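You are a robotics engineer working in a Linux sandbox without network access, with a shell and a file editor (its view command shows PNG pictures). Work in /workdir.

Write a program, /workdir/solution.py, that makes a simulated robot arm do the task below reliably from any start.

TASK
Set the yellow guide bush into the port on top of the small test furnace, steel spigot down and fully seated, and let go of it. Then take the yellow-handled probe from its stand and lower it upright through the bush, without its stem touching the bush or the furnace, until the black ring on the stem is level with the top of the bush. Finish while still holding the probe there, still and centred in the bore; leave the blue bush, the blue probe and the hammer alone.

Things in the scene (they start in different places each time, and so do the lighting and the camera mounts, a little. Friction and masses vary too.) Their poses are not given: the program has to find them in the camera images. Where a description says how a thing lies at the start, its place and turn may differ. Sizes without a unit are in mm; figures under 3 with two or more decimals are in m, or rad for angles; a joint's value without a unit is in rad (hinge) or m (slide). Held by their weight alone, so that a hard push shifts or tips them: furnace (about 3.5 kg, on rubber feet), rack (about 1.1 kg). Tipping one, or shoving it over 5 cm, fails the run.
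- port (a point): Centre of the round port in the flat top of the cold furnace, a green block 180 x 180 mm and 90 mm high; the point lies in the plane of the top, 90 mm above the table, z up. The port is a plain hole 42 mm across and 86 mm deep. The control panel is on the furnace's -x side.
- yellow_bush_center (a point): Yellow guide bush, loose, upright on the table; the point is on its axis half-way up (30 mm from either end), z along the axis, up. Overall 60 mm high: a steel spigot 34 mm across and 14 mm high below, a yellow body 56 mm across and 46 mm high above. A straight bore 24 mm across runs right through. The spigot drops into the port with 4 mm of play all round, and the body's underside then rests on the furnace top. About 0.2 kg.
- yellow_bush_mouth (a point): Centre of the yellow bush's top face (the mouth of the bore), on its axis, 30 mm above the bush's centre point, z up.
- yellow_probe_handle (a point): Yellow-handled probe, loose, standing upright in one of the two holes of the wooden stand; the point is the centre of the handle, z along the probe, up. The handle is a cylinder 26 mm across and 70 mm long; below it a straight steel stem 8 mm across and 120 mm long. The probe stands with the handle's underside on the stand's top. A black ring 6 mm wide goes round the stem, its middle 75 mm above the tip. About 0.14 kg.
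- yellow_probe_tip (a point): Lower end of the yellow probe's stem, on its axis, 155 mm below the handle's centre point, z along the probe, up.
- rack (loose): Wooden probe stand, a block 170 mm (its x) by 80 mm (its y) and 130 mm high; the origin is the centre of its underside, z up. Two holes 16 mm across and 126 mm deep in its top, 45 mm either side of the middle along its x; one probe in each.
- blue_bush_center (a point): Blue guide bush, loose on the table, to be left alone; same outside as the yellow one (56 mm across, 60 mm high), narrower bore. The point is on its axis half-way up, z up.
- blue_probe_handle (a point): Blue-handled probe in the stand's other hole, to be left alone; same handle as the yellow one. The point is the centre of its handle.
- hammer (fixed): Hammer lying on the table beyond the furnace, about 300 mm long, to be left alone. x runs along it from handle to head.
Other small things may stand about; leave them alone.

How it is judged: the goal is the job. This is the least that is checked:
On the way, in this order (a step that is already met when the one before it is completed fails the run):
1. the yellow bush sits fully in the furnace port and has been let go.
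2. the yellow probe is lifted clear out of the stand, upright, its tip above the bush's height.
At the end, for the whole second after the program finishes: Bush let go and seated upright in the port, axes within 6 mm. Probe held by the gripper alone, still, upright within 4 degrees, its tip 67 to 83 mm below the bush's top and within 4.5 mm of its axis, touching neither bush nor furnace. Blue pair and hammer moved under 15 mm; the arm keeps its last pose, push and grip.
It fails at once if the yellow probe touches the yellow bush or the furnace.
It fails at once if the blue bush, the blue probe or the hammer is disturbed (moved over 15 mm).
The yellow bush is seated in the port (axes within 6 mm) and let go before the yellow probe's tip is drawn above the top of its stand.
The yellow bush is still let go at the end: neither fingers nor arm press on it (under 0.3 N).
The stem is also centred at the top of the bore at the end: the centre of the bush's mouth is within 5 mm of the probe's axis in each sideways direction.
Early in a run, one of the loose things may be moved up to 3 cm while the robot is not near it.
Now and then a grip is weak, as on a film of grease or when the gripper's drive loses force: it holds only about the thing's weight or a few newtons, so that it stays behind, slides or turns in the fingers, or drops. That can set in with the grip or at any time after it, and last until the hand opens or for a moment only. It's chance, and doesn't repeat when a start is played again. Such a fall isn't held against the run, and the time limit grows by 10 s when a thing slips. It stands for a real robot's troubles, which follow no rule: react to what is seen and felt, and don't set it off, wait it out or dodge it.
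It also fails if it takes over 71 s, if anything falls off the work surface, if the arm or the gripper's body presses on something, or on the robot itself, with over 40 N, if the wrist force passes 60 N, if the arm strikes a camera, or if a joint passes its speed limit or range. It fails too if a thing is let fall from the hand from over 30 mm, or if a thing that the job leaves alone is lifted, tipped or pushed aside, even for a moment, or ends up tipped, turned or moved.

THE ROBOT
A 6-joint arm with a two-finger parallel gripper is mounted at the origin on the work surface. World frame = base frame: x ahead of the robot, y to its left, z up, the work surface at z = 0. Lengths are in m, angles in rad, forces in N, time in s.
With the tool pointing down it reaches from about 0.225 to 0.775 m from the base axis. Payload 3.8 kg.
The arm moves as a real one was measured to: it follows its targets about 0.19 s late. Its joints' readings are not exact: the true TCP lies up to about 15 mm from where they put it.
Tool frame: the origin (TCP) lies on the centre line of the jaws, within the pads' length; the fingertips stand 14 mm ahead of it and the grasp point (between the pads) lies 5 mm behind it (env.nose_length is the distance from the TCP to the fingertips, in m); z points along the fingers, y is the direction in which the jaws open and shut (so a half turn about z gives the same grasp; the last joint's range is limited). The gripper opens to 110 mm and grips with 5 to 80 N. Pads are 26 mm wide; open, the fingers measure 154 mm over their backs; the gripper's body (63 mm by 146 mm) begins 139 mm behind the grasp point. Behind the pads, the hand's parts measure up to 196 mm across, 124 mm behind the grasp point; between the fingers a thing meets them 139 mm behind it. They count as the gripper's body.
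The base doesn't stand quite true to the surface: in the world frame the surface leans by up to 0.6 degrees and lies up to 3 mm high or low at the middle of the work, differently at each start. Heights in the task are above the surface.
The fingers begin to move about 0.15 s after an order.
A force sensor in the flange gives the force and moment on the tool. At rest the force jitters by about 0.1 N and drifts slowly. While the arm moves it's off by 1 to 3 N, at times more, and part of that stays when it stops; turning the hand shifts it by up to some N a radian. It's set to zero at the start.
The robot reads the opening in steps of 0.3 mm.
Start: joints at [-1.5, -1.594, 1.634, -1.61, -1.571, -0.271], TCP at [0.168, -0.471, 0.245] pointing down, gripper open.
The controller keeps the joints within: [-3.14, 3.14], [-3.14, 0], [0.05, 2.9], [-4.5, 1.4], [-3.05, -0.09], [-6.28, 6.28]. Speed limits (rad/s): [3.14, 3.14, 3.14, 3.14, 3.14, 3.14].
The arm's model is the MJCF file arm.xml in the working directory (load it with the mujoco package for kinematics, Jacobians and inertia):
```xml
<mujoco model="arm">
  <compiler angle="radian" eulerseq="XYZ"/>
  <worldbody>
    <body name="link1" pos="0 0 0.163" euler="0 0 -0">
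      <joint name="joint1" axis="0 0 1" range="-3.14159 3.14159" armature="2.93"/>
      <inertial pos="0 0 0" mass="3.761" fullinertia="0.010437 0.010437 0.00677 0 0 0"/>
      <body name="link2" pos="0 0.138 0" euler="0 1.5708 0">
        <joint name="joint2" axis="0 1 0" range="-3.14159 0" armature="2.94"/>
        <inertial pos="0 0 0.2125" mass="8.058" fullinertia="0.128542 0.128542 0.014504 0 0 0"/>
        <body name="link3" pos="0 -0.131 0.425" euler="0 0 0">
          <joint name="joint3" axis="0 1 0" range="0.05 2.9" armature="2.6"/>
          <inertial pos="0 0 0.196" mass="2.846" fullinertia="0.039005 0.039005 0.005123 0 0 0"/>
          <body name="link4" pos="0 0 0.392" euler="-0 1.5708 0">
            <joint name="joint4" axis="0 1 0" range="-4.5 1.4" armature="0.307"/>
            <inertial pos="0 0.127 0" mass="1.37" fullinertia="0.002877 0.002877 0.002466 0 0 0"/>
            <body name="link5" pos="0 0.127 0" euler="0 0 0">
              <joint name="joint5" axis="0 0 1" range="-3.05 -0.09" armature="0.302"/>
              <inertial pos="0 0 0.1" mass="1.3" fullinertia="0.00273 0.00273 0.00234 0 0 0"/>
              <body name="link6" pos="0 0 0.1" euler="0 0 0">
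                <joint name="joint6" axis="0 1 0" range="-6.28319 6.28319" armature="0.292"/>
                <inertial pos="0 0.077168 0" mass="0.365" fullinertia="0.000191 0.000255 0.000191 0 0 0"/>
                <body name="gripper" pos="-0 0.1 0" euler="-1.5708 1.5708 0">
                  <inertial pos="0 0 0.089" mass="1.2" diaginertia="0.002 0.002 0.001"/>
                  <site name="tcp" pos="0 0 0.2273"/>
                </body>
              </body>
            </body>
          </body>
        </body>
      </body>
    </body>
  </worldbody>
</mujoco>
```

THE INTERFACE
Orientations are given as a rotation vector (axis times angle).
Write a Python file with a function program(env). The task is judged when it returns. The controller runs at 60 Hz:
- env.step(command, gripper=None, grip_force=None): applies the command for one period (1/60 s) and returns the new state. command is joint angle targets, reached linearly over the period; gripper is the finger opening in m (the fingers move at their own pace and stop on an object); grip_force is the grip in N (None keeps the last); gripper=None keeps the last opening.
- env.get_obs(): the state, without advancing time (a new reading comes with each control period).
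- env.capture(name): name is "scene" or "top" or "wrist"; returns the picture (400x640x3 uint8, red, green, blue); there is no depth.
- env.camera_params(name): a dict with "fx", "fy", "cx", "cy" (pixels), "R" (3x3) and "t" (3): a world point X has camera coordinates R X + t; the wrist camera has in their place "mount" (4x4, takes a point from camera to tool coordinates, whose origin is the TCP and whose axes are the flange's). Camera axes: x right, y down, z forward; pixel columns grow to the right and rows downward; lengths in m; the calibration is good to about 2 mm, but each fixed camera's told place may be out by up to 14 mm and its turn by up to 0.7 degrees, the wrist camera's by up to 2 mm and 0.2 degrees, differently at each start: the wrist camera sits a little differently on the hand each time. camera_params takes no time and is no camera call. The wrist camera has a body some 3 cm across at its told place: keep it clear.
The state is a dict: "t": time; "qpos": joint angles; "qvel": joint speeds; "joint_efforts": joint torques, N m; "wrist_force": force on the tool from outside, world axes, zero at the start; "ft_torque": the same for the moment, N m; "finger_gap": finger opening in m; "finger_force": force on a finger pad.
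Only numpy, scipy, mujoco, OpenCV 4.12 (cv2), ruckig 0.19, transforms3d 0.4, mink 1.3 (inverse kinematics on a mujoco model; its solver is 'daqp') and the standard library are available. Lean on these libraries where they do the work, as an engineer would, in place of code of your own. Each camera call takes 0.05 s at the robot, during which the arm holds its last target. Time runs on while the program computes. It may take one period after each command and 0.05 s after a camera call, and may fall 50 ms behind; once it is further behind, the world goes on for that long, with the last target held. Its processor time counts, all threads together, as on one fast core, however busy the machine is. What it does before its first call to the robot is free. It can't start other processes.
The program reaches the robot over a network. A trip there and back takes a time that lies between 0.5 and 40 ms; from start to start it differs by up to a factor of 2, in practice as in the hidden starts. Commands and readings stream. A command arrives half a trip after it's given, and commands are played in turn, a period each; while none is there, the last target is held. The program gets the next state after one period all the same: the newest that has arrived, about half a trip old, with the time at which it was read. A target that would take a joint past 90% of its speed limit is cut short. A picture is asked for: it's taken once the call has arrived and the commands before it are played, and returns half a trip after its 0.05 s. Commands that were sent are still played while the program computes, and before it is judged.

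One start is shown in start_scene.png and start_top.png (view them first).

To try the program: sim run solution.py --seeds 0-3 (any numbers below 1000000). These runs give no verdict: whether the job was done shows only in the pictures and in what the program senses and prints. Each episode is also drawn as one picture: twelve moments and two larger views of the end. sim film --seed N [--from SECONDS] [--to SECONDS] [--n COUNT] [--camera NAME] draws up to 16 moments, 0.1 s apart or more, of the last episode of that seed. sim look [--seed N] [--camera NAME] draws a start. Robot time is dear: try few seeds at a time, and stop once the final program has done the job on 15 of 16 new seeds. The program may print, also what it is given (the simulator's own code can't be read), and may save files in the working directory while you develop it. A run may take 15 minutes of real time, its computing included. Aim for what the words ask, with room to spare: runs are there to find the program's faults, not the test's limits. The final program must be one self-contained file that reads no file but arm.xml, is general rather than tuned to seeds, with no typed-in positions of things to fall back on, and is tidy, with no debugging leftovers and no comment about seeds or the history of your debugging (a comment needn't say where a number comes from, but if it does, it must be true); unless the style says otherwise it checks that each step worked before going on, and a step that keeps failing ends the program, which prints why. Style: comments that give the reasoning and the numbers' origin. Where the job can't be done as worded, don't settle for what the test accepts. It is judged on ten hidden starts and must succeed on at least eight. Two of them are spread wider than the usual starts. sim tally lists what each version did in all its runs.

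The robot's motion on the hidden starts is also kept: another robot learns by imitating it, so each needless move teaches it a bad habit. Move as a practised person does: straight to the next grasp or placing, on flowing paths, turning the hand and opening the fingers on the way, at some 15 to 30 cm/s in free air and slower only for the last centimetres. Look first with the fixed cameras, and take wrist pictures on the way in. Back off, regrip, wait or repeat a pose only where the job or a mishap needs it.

View /workdir/start_scene.png

View /workdir/start_top.png

```bash
cd /workdir; ls -la; sim --help; sim run --help; sim look --help; sim film --help; nproc; python -V
```

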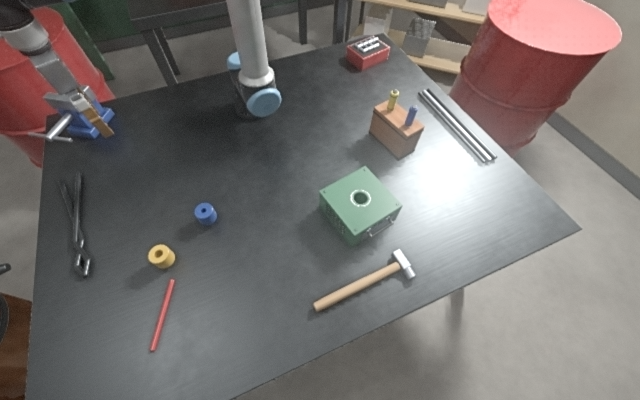

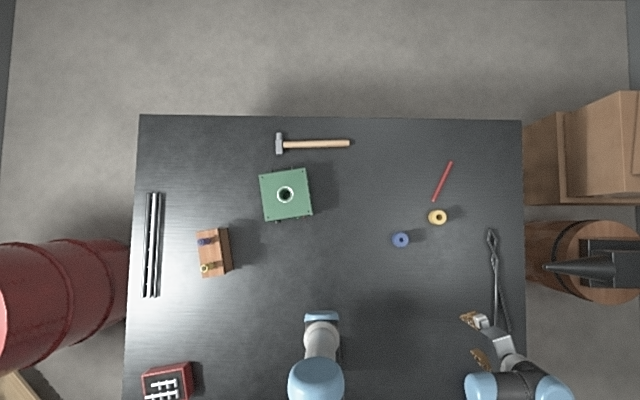

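```text
total 664
drwxr-xr-x  3 agent agent   4096 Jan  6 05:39 .
drwxr-xr-x 23 root  root    4096 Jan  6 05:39 ..
-rw-r--r--  1 agent agent   1907 Jan  1  1970 arm.xml
drwxr-xr-x  2 agent agent   4096 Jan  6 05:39 pics
-rw-r--r--  1 agent agent 327023 Jan  1  1970 start_scene.png
-rw-r--r--  1 agent agent 335256 Jan  1  1970 start_top.png
usage: sim [-h] {run,look,film,tally} ...

positional arguments:
  {run,look,film,tally}

options:
  -h, --help            show this help message and exit
usage: sim run [-h] [--seeds SEEDS] [--film] program

positional arguments:
  program

options:
  -h, --help     show this help message and exit
  --seeds SEEDS
  --film
usage: sim look [-h] [--seed SEED] [--camera CAMERA]

options:
  -h, --help       show this help message and exit
  --seed SEED
  --camera CAMERA
usage: sim film [-h] [--seed SEED] [--from START] [--to STOP] [--n N]
                [--camera CAMERA]

options:
  -h, --help       show this help message and exit
  --seed SEED
  --from START
  --to STOP
  --n N
  --camera CAMERA
4
Python 3.13.15
```

```bash
cd /workdir; mkdir -p dev; cat > dev/grab.py <<'E'
import numpy as np, pickle, time, os
def program(env):
    d={}
    for n in ("scene","top","wrist"):
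        d[n]=(env.capture(n),env.camera_params(n))
        print(n,env.camera_params(n))
    d['obs']=env.get_obs(); print(d['obs'], env.nose_length, [a for a in dir(env) if not a.startswith('_')])
    k=len([f for f in os.listdir('/workdir/dev') if f.startswith('g_')])
    pickle.dump(d,open('/workdir/dev/g_%d.pkl'%int(abs(d['top'][1]['t'][0])*1e7),'wb'))
E
time sim run dev/grab.py --seeds 0-5; ls dev pics; sim tally
```

```text
seed 0: ran (1.47 s)
  peaks (forces smoothed over 0.04 s; joint_speed as a share of its limit): {'wrist_N': 0.03, 'joint_speed': 0.0}
  printed:
    scene {'fx': 290.85941975663457, 'fy': 290.85941975663457, 'cx': 313.37164566075563, 'cy': 202.76148489630617, 'R': array([[ 0.38153318,  0.92428142,  0.01167431],
           [ 0.79694083, -0.32251724, -0.51075234],
           [-0.46831373,  0.2041727 , -0.85964862]]), 't': array([-0.23040792, -0.39856897,  1.21015741])}
    top {'fx': 314.3800278075379, 'fy': 314.3800278075379, 'cx': 323.82968472645285, 'cy': 199.0646566762749, 'R': array([[-0.01303736, -0.99990672, -0.00407087],
           [-0.99685094,  0.01331578, -0.07817225],
           [ 0.07821917,  0.00303889, -0.99693156]]), 't': array([0.00265202, 0.60845001, 1.2170779 ])}
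    wrist {'fx': 347.9563291647404, 'fy': 347.9563291647404, 'cx': 311.84603091453914, 'cy': 200.5978272575524, 'mount': array([[-2.96302683e-05,  9.66808338e-01,  2.55502713e-01,
            -8.49884905e-02],
           [-9.99999990e-01,  5.92259740e-06, -1.38379292e-04,
            -1.52998697e-02],
           [-1.35299493e-04, -2.55502715e-01,  9.66808329e-01,
            -2.05706356e-01],
           [ 0.00000000e+00,  0.00000000e+00,  0.00000000e+00,
             1.00000000e+00]])}
    {'t': 0.1667, 'qpos': array([-1.5003  , -1.594296,  1.6338  , -1.610292, -1.5708  , -0.271296]), 'qvel': array([-0.0002526 ,  0.00407689, -0.00227032, -0.0009987 ,  0.00147482,
           -0.00039866]), 'joint_efforts': array([-1.01432940e-01, -2.35625227e+01, -2.45377494e+01, -2.77449040e+00,
            1.02356285e-02, -1.24385268e-03]), 'wrist_force': array([0.12294612, 0.02780523, 0.05434553]), 'ft_torque': array([0.00366628, 0.00423029, 0.00325316]), 'finger_force': 0.0, 'finger_gap': 0.11052300000000001} 0.014 ['PlanningError', 'camera_params', 'capture', 'get_obs', 'nose_length', 'step']
seed 1: ran (1.47 s)
  peaks (forces smoothed over 0.04 s; joint_speed as a share of its limit): {'wrist_N': 0.03, 'joint_speed': 0.0}
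  printed:
    scene {'fx': 290.85941975663457, 'fy': 290.85941975663457, 'cx': 313.37164566075563, 'cy': 202.76148489630617, 'R': array([[ 0.43316166,  0.90129744,  0.0058229 ],
           [ 0.7589457 , -0.36124764, -0.54175785],
           [-0.48618145,  0.23908799, -0.84051444]]), 't': array([-0.27201922, -0.38417166,  1.18376612])}
    top {'fx': 314.3800278075379, 'fy': 314.3800278075379, 'cx': 323.82968472645285, 'cy': 199.0646566762749, 'R': array([[-0.01991012, -0.99977693, -0.00704778],
           [-0.9965486 ,  0.02041304, -0.08046235],
           [ 0.08058827,  0.00542144, -0.99673273]]), 't': array([0.03097559, 0.59482924, 1.2296396 ])}
    wrist {'fx': 347.9563291647404, 'fy': 347.9563291647404, 'cx': 311.84603091453914, 'cy': 200.5978272575524, 'mount': array([[-2.96302683e-05,  9.66808338e-01,  2.55502713e-01,
            -8.49888147e-02],
           [-9.99999990e-01,  5.92259740e-06, -1.38379292e-04,
            -1.52966721e-02],
           [-1.35299493e-04, -2.55502715e-01,  9.66808329e-01,
            -2.05706088e-01],
           [ 0.00000000e+00,  0.00000000e+00,  0.00000000e+00,
             1.00000000e+00]])}
    {'t': 0.175, 'qpos': array([-1.5003  , -1.594296,  1.6338  , -1.610292, -1.5708  , -0.271308]), 'qvel': array([-0.00060689,  0.00052793,  0.00033654,  0.00160528, -0.00299086,
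            0.00102287]), 'joint_efforts': array([ 2.03107867e-01, -2.38128144e+01, -2.45077605e+01, -2.77551246e+00,
            1.37038419e-02,  4.65960890e-03]), 'wrist_force': array([ 0.02502488, -0.09780818, -0.1693689 ]), 'ft_torque': array([ 0.00042482, -0.00120266,  0.00096262]), 'finger_force': 0.0, 'finger_gap': 0.11052300000000001} 0.014 ['PlanningError', 'camera_params', 'capture', 'get_obs', 'nose_length', 'step']
seed 2: ran (1.47 s)
  peaks (forces smoothed over 0.04 s; joint_speed as a share of its limit): {'wrist_N': 0.02, 'joint_speed': 0.0}
  printed:
    scene {'fx': 290.85941975663457, 'fy': 290.85941975663457, 'cx': 313.37164566075563, 'cy': 202.76148489630617, 'R': array([[ 0.35596118,  0.93449651,  0.00281236],
           [ 0.80459117, -0.30494515, -0.50955029],
           [-0.47531535,  0.18364293, -0.86043628]]), 't': array([-0.21263073, -0.42545353,  1.19800594])}
    top {'fx': 314.3800278075379, 'fy': 314.3800278075379, 'cx': 323.82968472645285, 'cy': 199.0646566762749, 'R': array([[ 0.01324864, -0.99976795,  0.01698584],
           [-0.99591135, -0.01471183, -0.08912988],
           [ 0.08935909, -0.01573554, -0.99587517]]), 't': array([-0.01281803,  0.61279115,  1.23686101])}
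    wrist {'fx': 347.9563291647404, 'fy': 347.9563291647404, 'cx': 311.84603091453914, 'cy': 200.5978272575524, 'mount': array([[-2.96302683e-05,  9.66808338e-01,  2.55502713e-01,
            -8.49876581e-02],
           [-9.99999990e-01,  5.92259740e-06, -1.38379292e-04,
            -1.52928191e-02],
           [-1.35299493e-04, -2.55502715e-01,  9.66808329e-01,
            -2.05705713e-01],
           [ 0.00000000e+00,  0.00000000e+00,  0.00000000e+00,
             1.00000000e+00]])}
    {'t': 0.1667, 'qpos': array([-1.5003  , -1.594296,  1.6338  , -1.610304, -1.5708  , -0.271296]), 'qvel': array([-0.00284791,  0.00182124,  0.00289052, -0.00025412, -0.00161204,
            0.00047892]), 'joint_efforts': array([-1.80987517e-01, -2.35264714e+01, -2.45447960e+01, -2.81787959e+00,
           -6.89039032e-04,  5.45160056e-03]), 'wrist_force': array([-0.02955244,  0.04203767, -0.01208993]), 'ft_torque': array([-3.96162958e-04,  3.07259933e-05, -2.18067630e-03]), 'finger_force': 0.0, 'finger_gap': 0.11052300000000001} 0.014 ['PlanningError', 'camera_params', 'capture', 'get_obs', 'nose_length', 'step']
seed 3: ran (1.47 s)
  peaks (forces smoothed over 0.04 s; joint_speed as a share of its limit): {'wrist_N': 0.03, 'joint_speed': 0.0}
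  printed:
    scene {'fx': 290.85941975663457, 'fy': 290.85941975663457, 'cx': 313.37164566075563, 'cy': 202.76148489630617, 'R': array([[ 3.77759006e-01,  9.25903562e-01,  8.52810446e-04],
           [ 8.00888967e-01, -3.26291886e-01, -5.02106033e-01],
           [-4.64623499e-01,  1.90358082e-01, -8.64805646e-01]]), 't': array([-0.22245898, -0.42859476,  1.1951368 ])}
    top {'fx': 314.3800278075379, 'fy': 314.3800278075379, 'cx': 323.82968472645285, 'cy': 199.0646566762749, 'R': array([[ 0.02375847, -0.99969325, -0.00699604],
           [-0.99768325, -0.02326331, -0.06392924],
           [ 0.06374688,  0.00849869, -0.99792991]]), 't': array([0.0016535 , 0.58252617, 1.2486425 ])}
    wrist {'fx': 347.9563291647404, 'fy': 347.9563291647404, 'cx': 311.84603091453914, 'cy': 200.5978272575524, 'mount': array([[-2.96302683e-05,  9.66808338e-01,  2.55502713e-01,
            -8.49890568e-02],
           [-9.99999990e-01,  5.92259740e-06, -1.38379292e-04,
            -1.52978440e-02],
           [-1.35299493e-04, -2.55502715e-01,  9.66808329e-01,
            -2.05706199e-01],
           [ 0.00000000e+00,  0.00000000e+00,  0.00000000e+00,
             1.00000000e+00]])}
    {'t': 0.1667, 'qpos': array([-1.5003  , -1.594296,  1.6338  , -1.610304, -1.5708  , -0.271296]), 'qvel': array([ 9.12087622e-05,  1.86228464e-03, -3.27289066e-03,  8.28362451e-04,
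           -1.26695531e-03,  1.14441261e-03]), 'joint_efforts': array([-2.44380764e-01, -2.37367110e+01, -2.45297599e+01, -2.78059481e+00,
           -1.88479627e-02, -6.07106741e-04]), 'wrist_force': array([-0.10560535, -0.05131208, -0.1084498 ]), 'ft_torque': array([0.00392677, 0.00126127, 0.00195244]), 'finger_force': 0.0, 'finger_gap': 0.11052300000000001} 0.014 ['PlanningError', 'camera_params', 'capture', 'get_obs', 'nose_length', 'step']
seed 4: ran (1.47 s)
  peaks (forces smoothed over 0.04 s; joint_speed as a share of its limit): {'wrist_N': 0.02, 'joint_speed': 0.0}
  printed:
    scene {'fx': 290.85941975663457, 'fy': 290.85941975663457, 'cx': 313.37164566075563, 'cy': 202.76148489630617, 'R': array([[ 0.37147689,  0.92837103, -0.01149531],
           [ 0.77621548, -0.31733921, -0.54478009],
           [-0.50940597,  0.19345038, -0.83850016]]), 't': array([-0.23387695, -0.36368172,  1.22316573])}
    top {'fx': 314.3800278075379, 'fy': 314.3800278075379, 'cx': 323.82968472645285, 'cy': 199.0646566762749, 'R': array([[ 0.00664481, -0.99987467, -0.01437007],
           [-0.99628157, -0.00538511, -0.08598851],
           [ 0.08590035,  0.01488801, -0.99619249]]), 't': array([0.01450791, 0.60186178, 1.22919902])}
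    wrist {'fx': 347.9563291647404, 'fy': 347.9563291647404, 'cx': 311.84603091453914, 'cy': 200.5978272575524, 'mount': array([[-2.96302683e-05,  9.66808338e-01,  2.55502713e-01,
            -8.49889136e-02],
           [-9.99999990e-01,  5.92259740e-06, -1.38379292e-04,
            -1.52965609e-02],
           [-1.35299493e-04, -2.55502715e-01,  9.66808329e-01,
            -2.05706082e-01],
           [ 0.00000000e+00,  0.00000000e+00,  0.00000000e+00,
             1.00000000e+00]])}
    {'t': 0.1667, 'qpos': array([-1.5003  , -1.594296,  1.6338  , -1.610304, -1.570788, -0.271296]), 'qvel': array([-0.00111592, -0.00072845,  0.00077621, -0.00062335, -0.00017294,
            0.00126263]), 'joint_efforts': array([ 1.82776974e-01, -2.38872080e+01, -2.45046786e+01, -2.77818004e+00,
            1.75946539e-02, -1.59542085e-02]), 'wrist_force': array([-0.05768608,  0.07679154, -0.09084864]), 'ft_torque': array([-0.00300741, -0.00876474,  0.00364691]), 'finger_force': 0.0, 'finger_gap': 0.11052300000000001} 0.014 ['PlanningError', 'camera_params', 'capture', 'get_obs', 'nose_length', 'step']
seed 5: ran (1.47 s)
  peaks (forces smoothed over 0.04 s; joint_speed as a share of its limit): {'wrist_N': 0.03, 'joint_speed': 0.0}
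  printed:
    scene {'fx': 290.85941975663457, 'fy': 290.85941975663457, 'cx': 313.37164566075563, 'cy': 202.76148489630617, 'R': array([[ 0.39055194,  0.92048381,  0.01336917],
           [ 0.79344238, -0.32921432, -0.51192492],
           [-0.46681728,  0.21054094, -0.85892615]]), 't': array([-0.2361384 , -0.41750706,  1.19733224])}
    top {'fx': 314.3800278075379, 'fy': 314.3800278075379, 'cx': 323.82968472645285, 'cy': 199.0646566762749, 'R': array([[-0.0215649 , -0.99972752,  0.00893488],
           [-0.9969462 ,  0.02083227, -0.07526146],
           [ 0.07505482, -0.0105306 , -0.9971238 ]]), 't': array([0.00930679, 0.59135534, 1.22123321])}
    wrist {'fx': 347.9563291647404, 'fy': 347.9563291647404, 'cx': 311.84603091453914, 'cy': 200.5978272575524, 'mount': array([[-2.96302683e-05,  9.66808338e-01,  2.55502713e-01,
            -8.49876140e-02],
           [-9.99999990e-01,  5.92259740e-06, -1.38379292e-04,
            -1.52948825e-02],
           [-1.35299493e-04, -2.55502715e-01,  9.66808329e-01,
            -2.05705887e-01],
           [ 0.00000000e+00,  0.00000000e+00,  0.00000000e+00,
             1.00000000e+00]])}
    {'t': 0.1667, 'qpos': array([-1.5003  , -1.594296,  1.6338  , -1.610304, -1.5708  , -0.271296]), 'qvel': array([-0.00016564, -0.00118794, -0.0016487 ,  0.00039851,  0.00013915,
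           -0.0004121 ]), 'joint_efforts': array([-1.60527317e-01, -2.34560584e+01, -2.45443381e+01, -2.81083635e+00,
            1.97993766e-02,  4.71626840e-03]), 'wrist_force': array([ 0.10013631,  0.01499356, -0.1683935 ]), 'ft_torque': array([-0.00711736,  0.00114953, -0.00501142]), 'finger_force': 0.0, 'finger_gap': 0.11052300000000001} 0.014 ['PlanningError', 'camera_params', 'capture', 'get_obs', 'nose_length', 'step']
6 run
dev:
g_128180.pkl
g_145079.pkl
g_16534.pkl
g_26520.pkl
g_309755.pkl
g_93067.pkl
grab.py

pics:
version 1, dev/grab.py: 6 runs, on seeds 0-5; peak wrist force 0 N, highest fall 0 mm, largest shift of a thing to be left alone 0 mm
The program as it stands hasn't run.

real	0m8.081s
user	0m0.021s
sys	0m0.013s
```

```bash
cd /workdir/dev; i=0; for n in 26520 309755 128180 16534 145079 93067; do mv g_$n.pkl s$i.pkl; i=$((i+1)); done
cat > m.py <<'E'
import pickle,cv2,numpy as np
D=[pickle.load(open(f's{i}.pkl','rb')) for i in range(6)]
for n in ('top','scene','wrist'):
    im=[d[n][0][...,::-1] for d in D]
    cv2.imwrite(f'm_{n}.png',np.vstack([np.hstack(im[i:i+2]) for i in (0,2,4)]))
E
python m.py
```

View /workdir/dev/m_top.png

View /workdir/dev/m_scene.png

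View /workdir/dev/m_wrist.png

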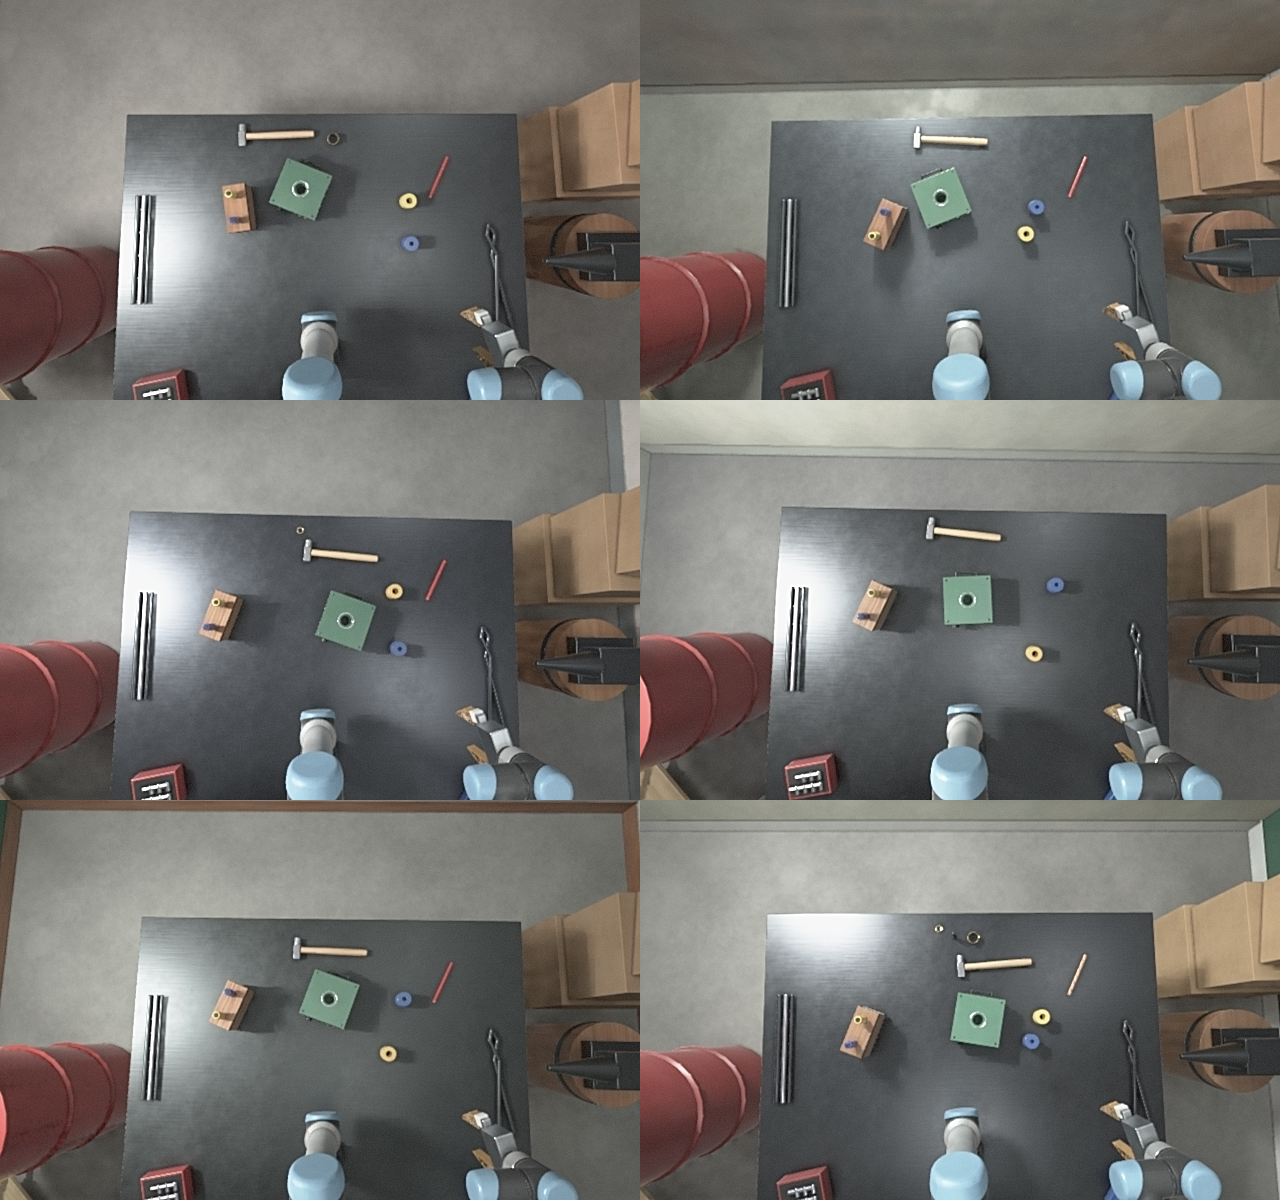

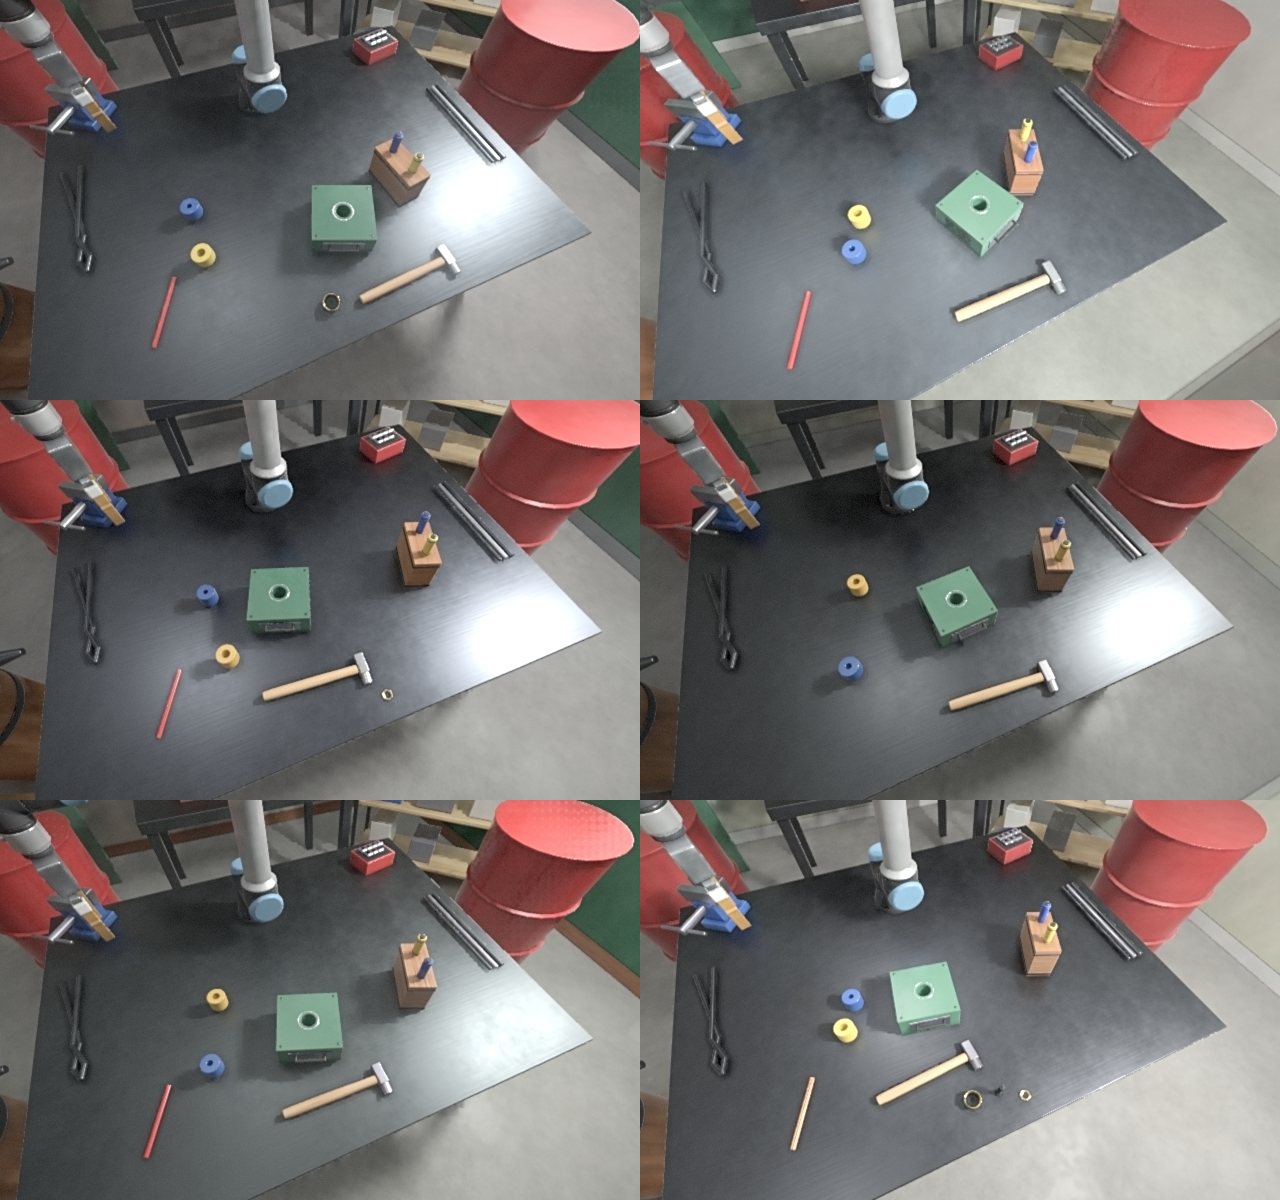

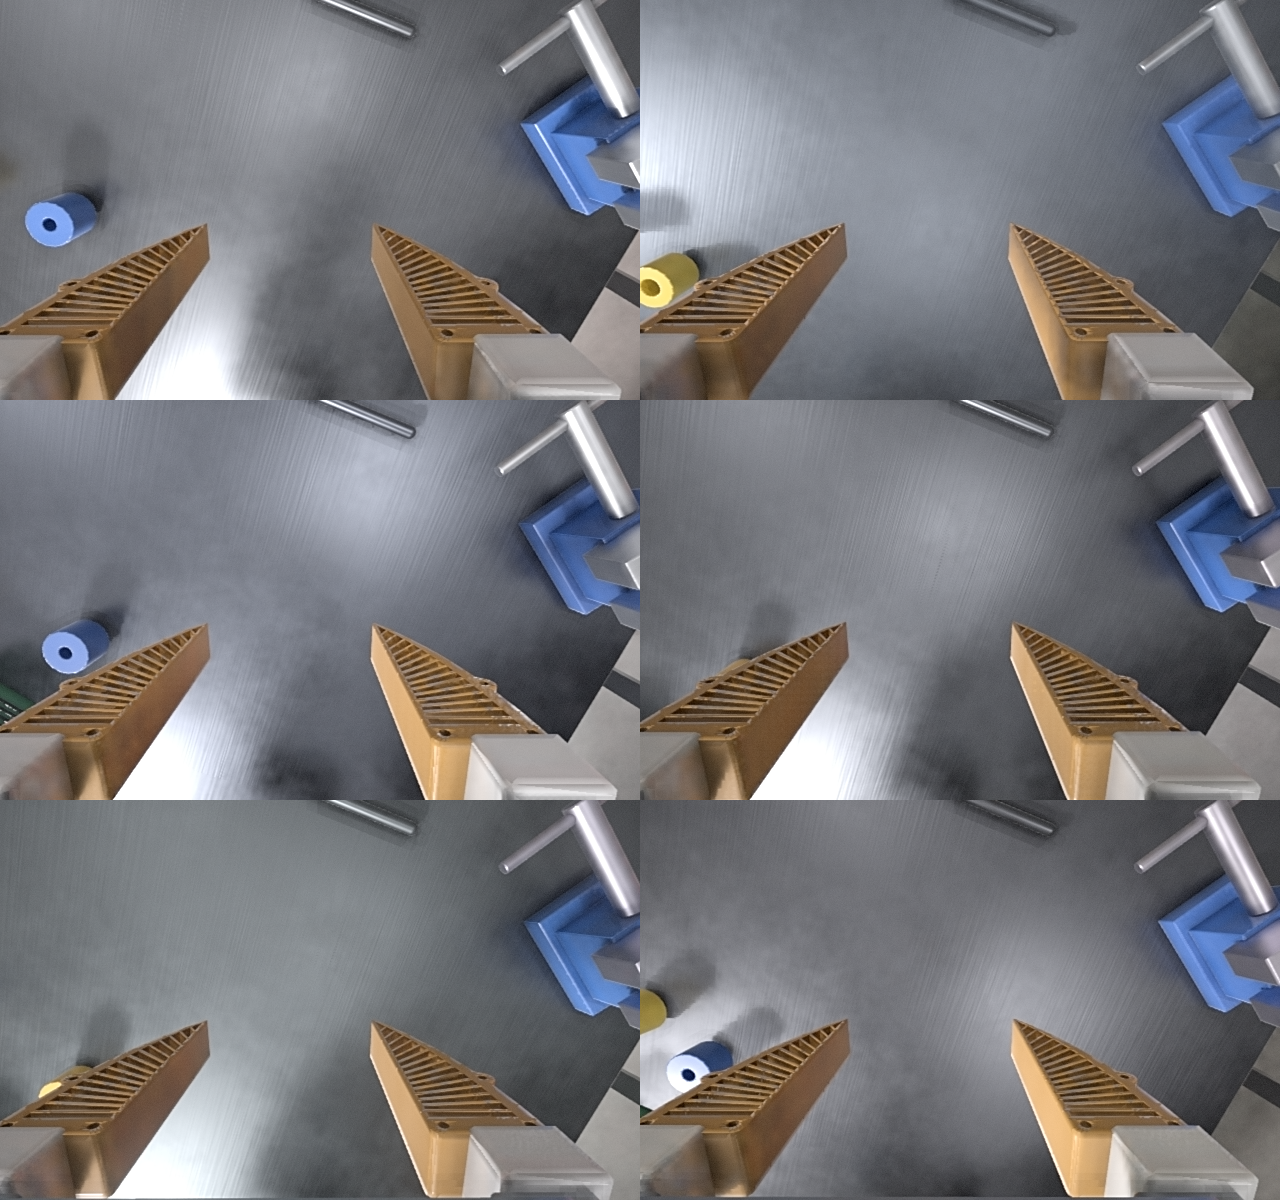

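```bash
cd /workdir; for s in 10 11 12 13 14 15 16 17 18 19 20 21 22 23 24 25; do sim look --seed $s --camera top; done | tail -2; ls pics | head -30; cd dev; cat > m.py <<'E'
import pickle,cv2,numpy as np
D=[pickle.load(open(f's{i}.pkl','rb')) for i in range(6)]
rows=[]
for d in D:
  row=[]
  for n in ('top','scene'):
    im=d[n][0]; hsv=cv2.cvtColor(im,cv2.COLOR_RGB2HSV)
    m=cv2.inRange(hsv,(17,70,60),(36,255,255))
    k,l,st,c=cv2.connectedComponentsWithStats(m)
    P=d[n][1]; C=-P['R'].T@P['t']
    for i in range(1,k):
        if st[i,4]<15: continue
        r=P['R'].T@np.array([(c[i,0]-P['cx'])/P['fx'],(c[i,1]-P['cy'])/P['fy'],1]); X=C+r*(0.05-C[2])/r[2]
        if not(0.2<X[0]<0.85 and abs(X[1])<.65): continue
        print(n,st[i],X.round(3),np.median(hsv[l==i],0))
        if st[i,4]>30: row.append(cv2.resize(cv2.getRectSubPix(im,(40,40),tuple(c[i].round()+.5)),None,fx=5,fy=5,interpolation=0))
  print()
  row=(row+[np.zeros((200,200,3),np.uint8)]*8)[:7]; rows.append(np.hstack(row))
cv2.imwrite('z.png',np.vstack(rows)[...,::-1])
E
python m.py
```

View /workdir/dev/z.png

```text
picture: /workdir/pics/look_15.png
picture: /workdir/pics/look_16.png
look_1.png
look_10.png
look_11.png
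look_12.png
look_13.png
look_14.png
look_15.png
look_16.png
look_2.png
look_3.png
look_4.png
look_5.png
look_6.png
look_7.png
look_8.png
look_9.png
top [224 189  14  10  78] [0.632 0.355 0.05 ] [ 19.5 100.5 160.5]
top [406 192  12  18  33] [ 0.595 -0.349  0.05 ] [25. 78. 98.]
top [401 195  14  14 135] [ 0.595 -0.328  0.05 ] [ 24.  82. 239.]
scene [408 157  12  17 131] [0.534 0.4   0.05 ] [ 22.  87. 150.]
scene [191 243  25  23 392] [ 0.583 -0.333  0.05 ] [ 24.  96. 219.]

top [380 228  12  12  98] [ 0.455 -0.218  0.05 ] [ 26.  77. 248.]
top [227 231  14  10  85] [0.46 0.37 0.05] [ 20.  90. 173.]
top [379 237  15   6  19] [ 0.429 -0.215  0.05 ] [27. 82. 85.]
scene [379 120  14  23 196] [0.395 0.396 0.05 ] [ 27.   92.  224.5]
scene [207 205   9   9  16] [ 0.443 -0.253  0.05 ] [ 27.   77.  115.5]
scene [207 206  23  24 348] [ 0.485 -0.237  0.05 ] [ 29.  90. 255.]

top [384 183  19  17 217] [ 0.646 -0.28   0.05 ] [ 20.  84. 190.]
top [212 197  13  10  61] [0.591 0.409 0.05 ] [ 19. 103. 141.]
scene [422 134  14  22 180] [0.49  0.468 0.05 ] [ 20. 120. 149.]
scene [217 244  23  24 397] [ 0.641 -0.27   0.05 ] [ 19.  98. 220.]
scene [266 271  83  26 289] [ 0.788 -0.1    0.05 ] [ 17.  71. 237.]

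top [228 188  12  10  63] [0.595 0.37  0.05 ] [ 19.  96. 143.]
top [388 245  13  15 123] [ 0.378 -0.262  0.05 ] [ 21.  79. 243.]
top [399 247   5  14  22] [ 0.375 -0.291  0.05 ] [21. 80. 82.]
scene [415 141  14  21 181] [0.521 0.425 0.05 ] [ 20. 124. 129.]
scene [205 173  25  24 446] [ 0.393 -0.248  0.05 ] [ 20.  104.  179.5]

top [214 210  12  10  59] [0.534 0.427 0.05 ] [ 19. 107. 129.]
top [382 245  15  17 164] [ 0.394 -0.234  0.05 ] [ 21.  82. 219.]
scene [413 136  12  19 132] [0.436 0.487 0.05 ] [ 19.5 116.5 141. ]
scene [205 187  25  25 439] [ 0.392 -0.237  0.05 ] [ 21.  97. 185.]

top [395 212  16  13 130] [ 0.512 -0.301  0.05 ] [ 26.   77.5 243.5]
top [213 215  14  10  82] [0.518 0.395 0.05 ] [ 19.   95.5 158. ]
scene [402 123  16  22 200] [0.431 0.447 0.05 ] [ 21.  102.  200.5]
scene [192 220  26  24 414] [ 0.534 -0.312  0.05 ] [ 26.   87.  254.5]
```

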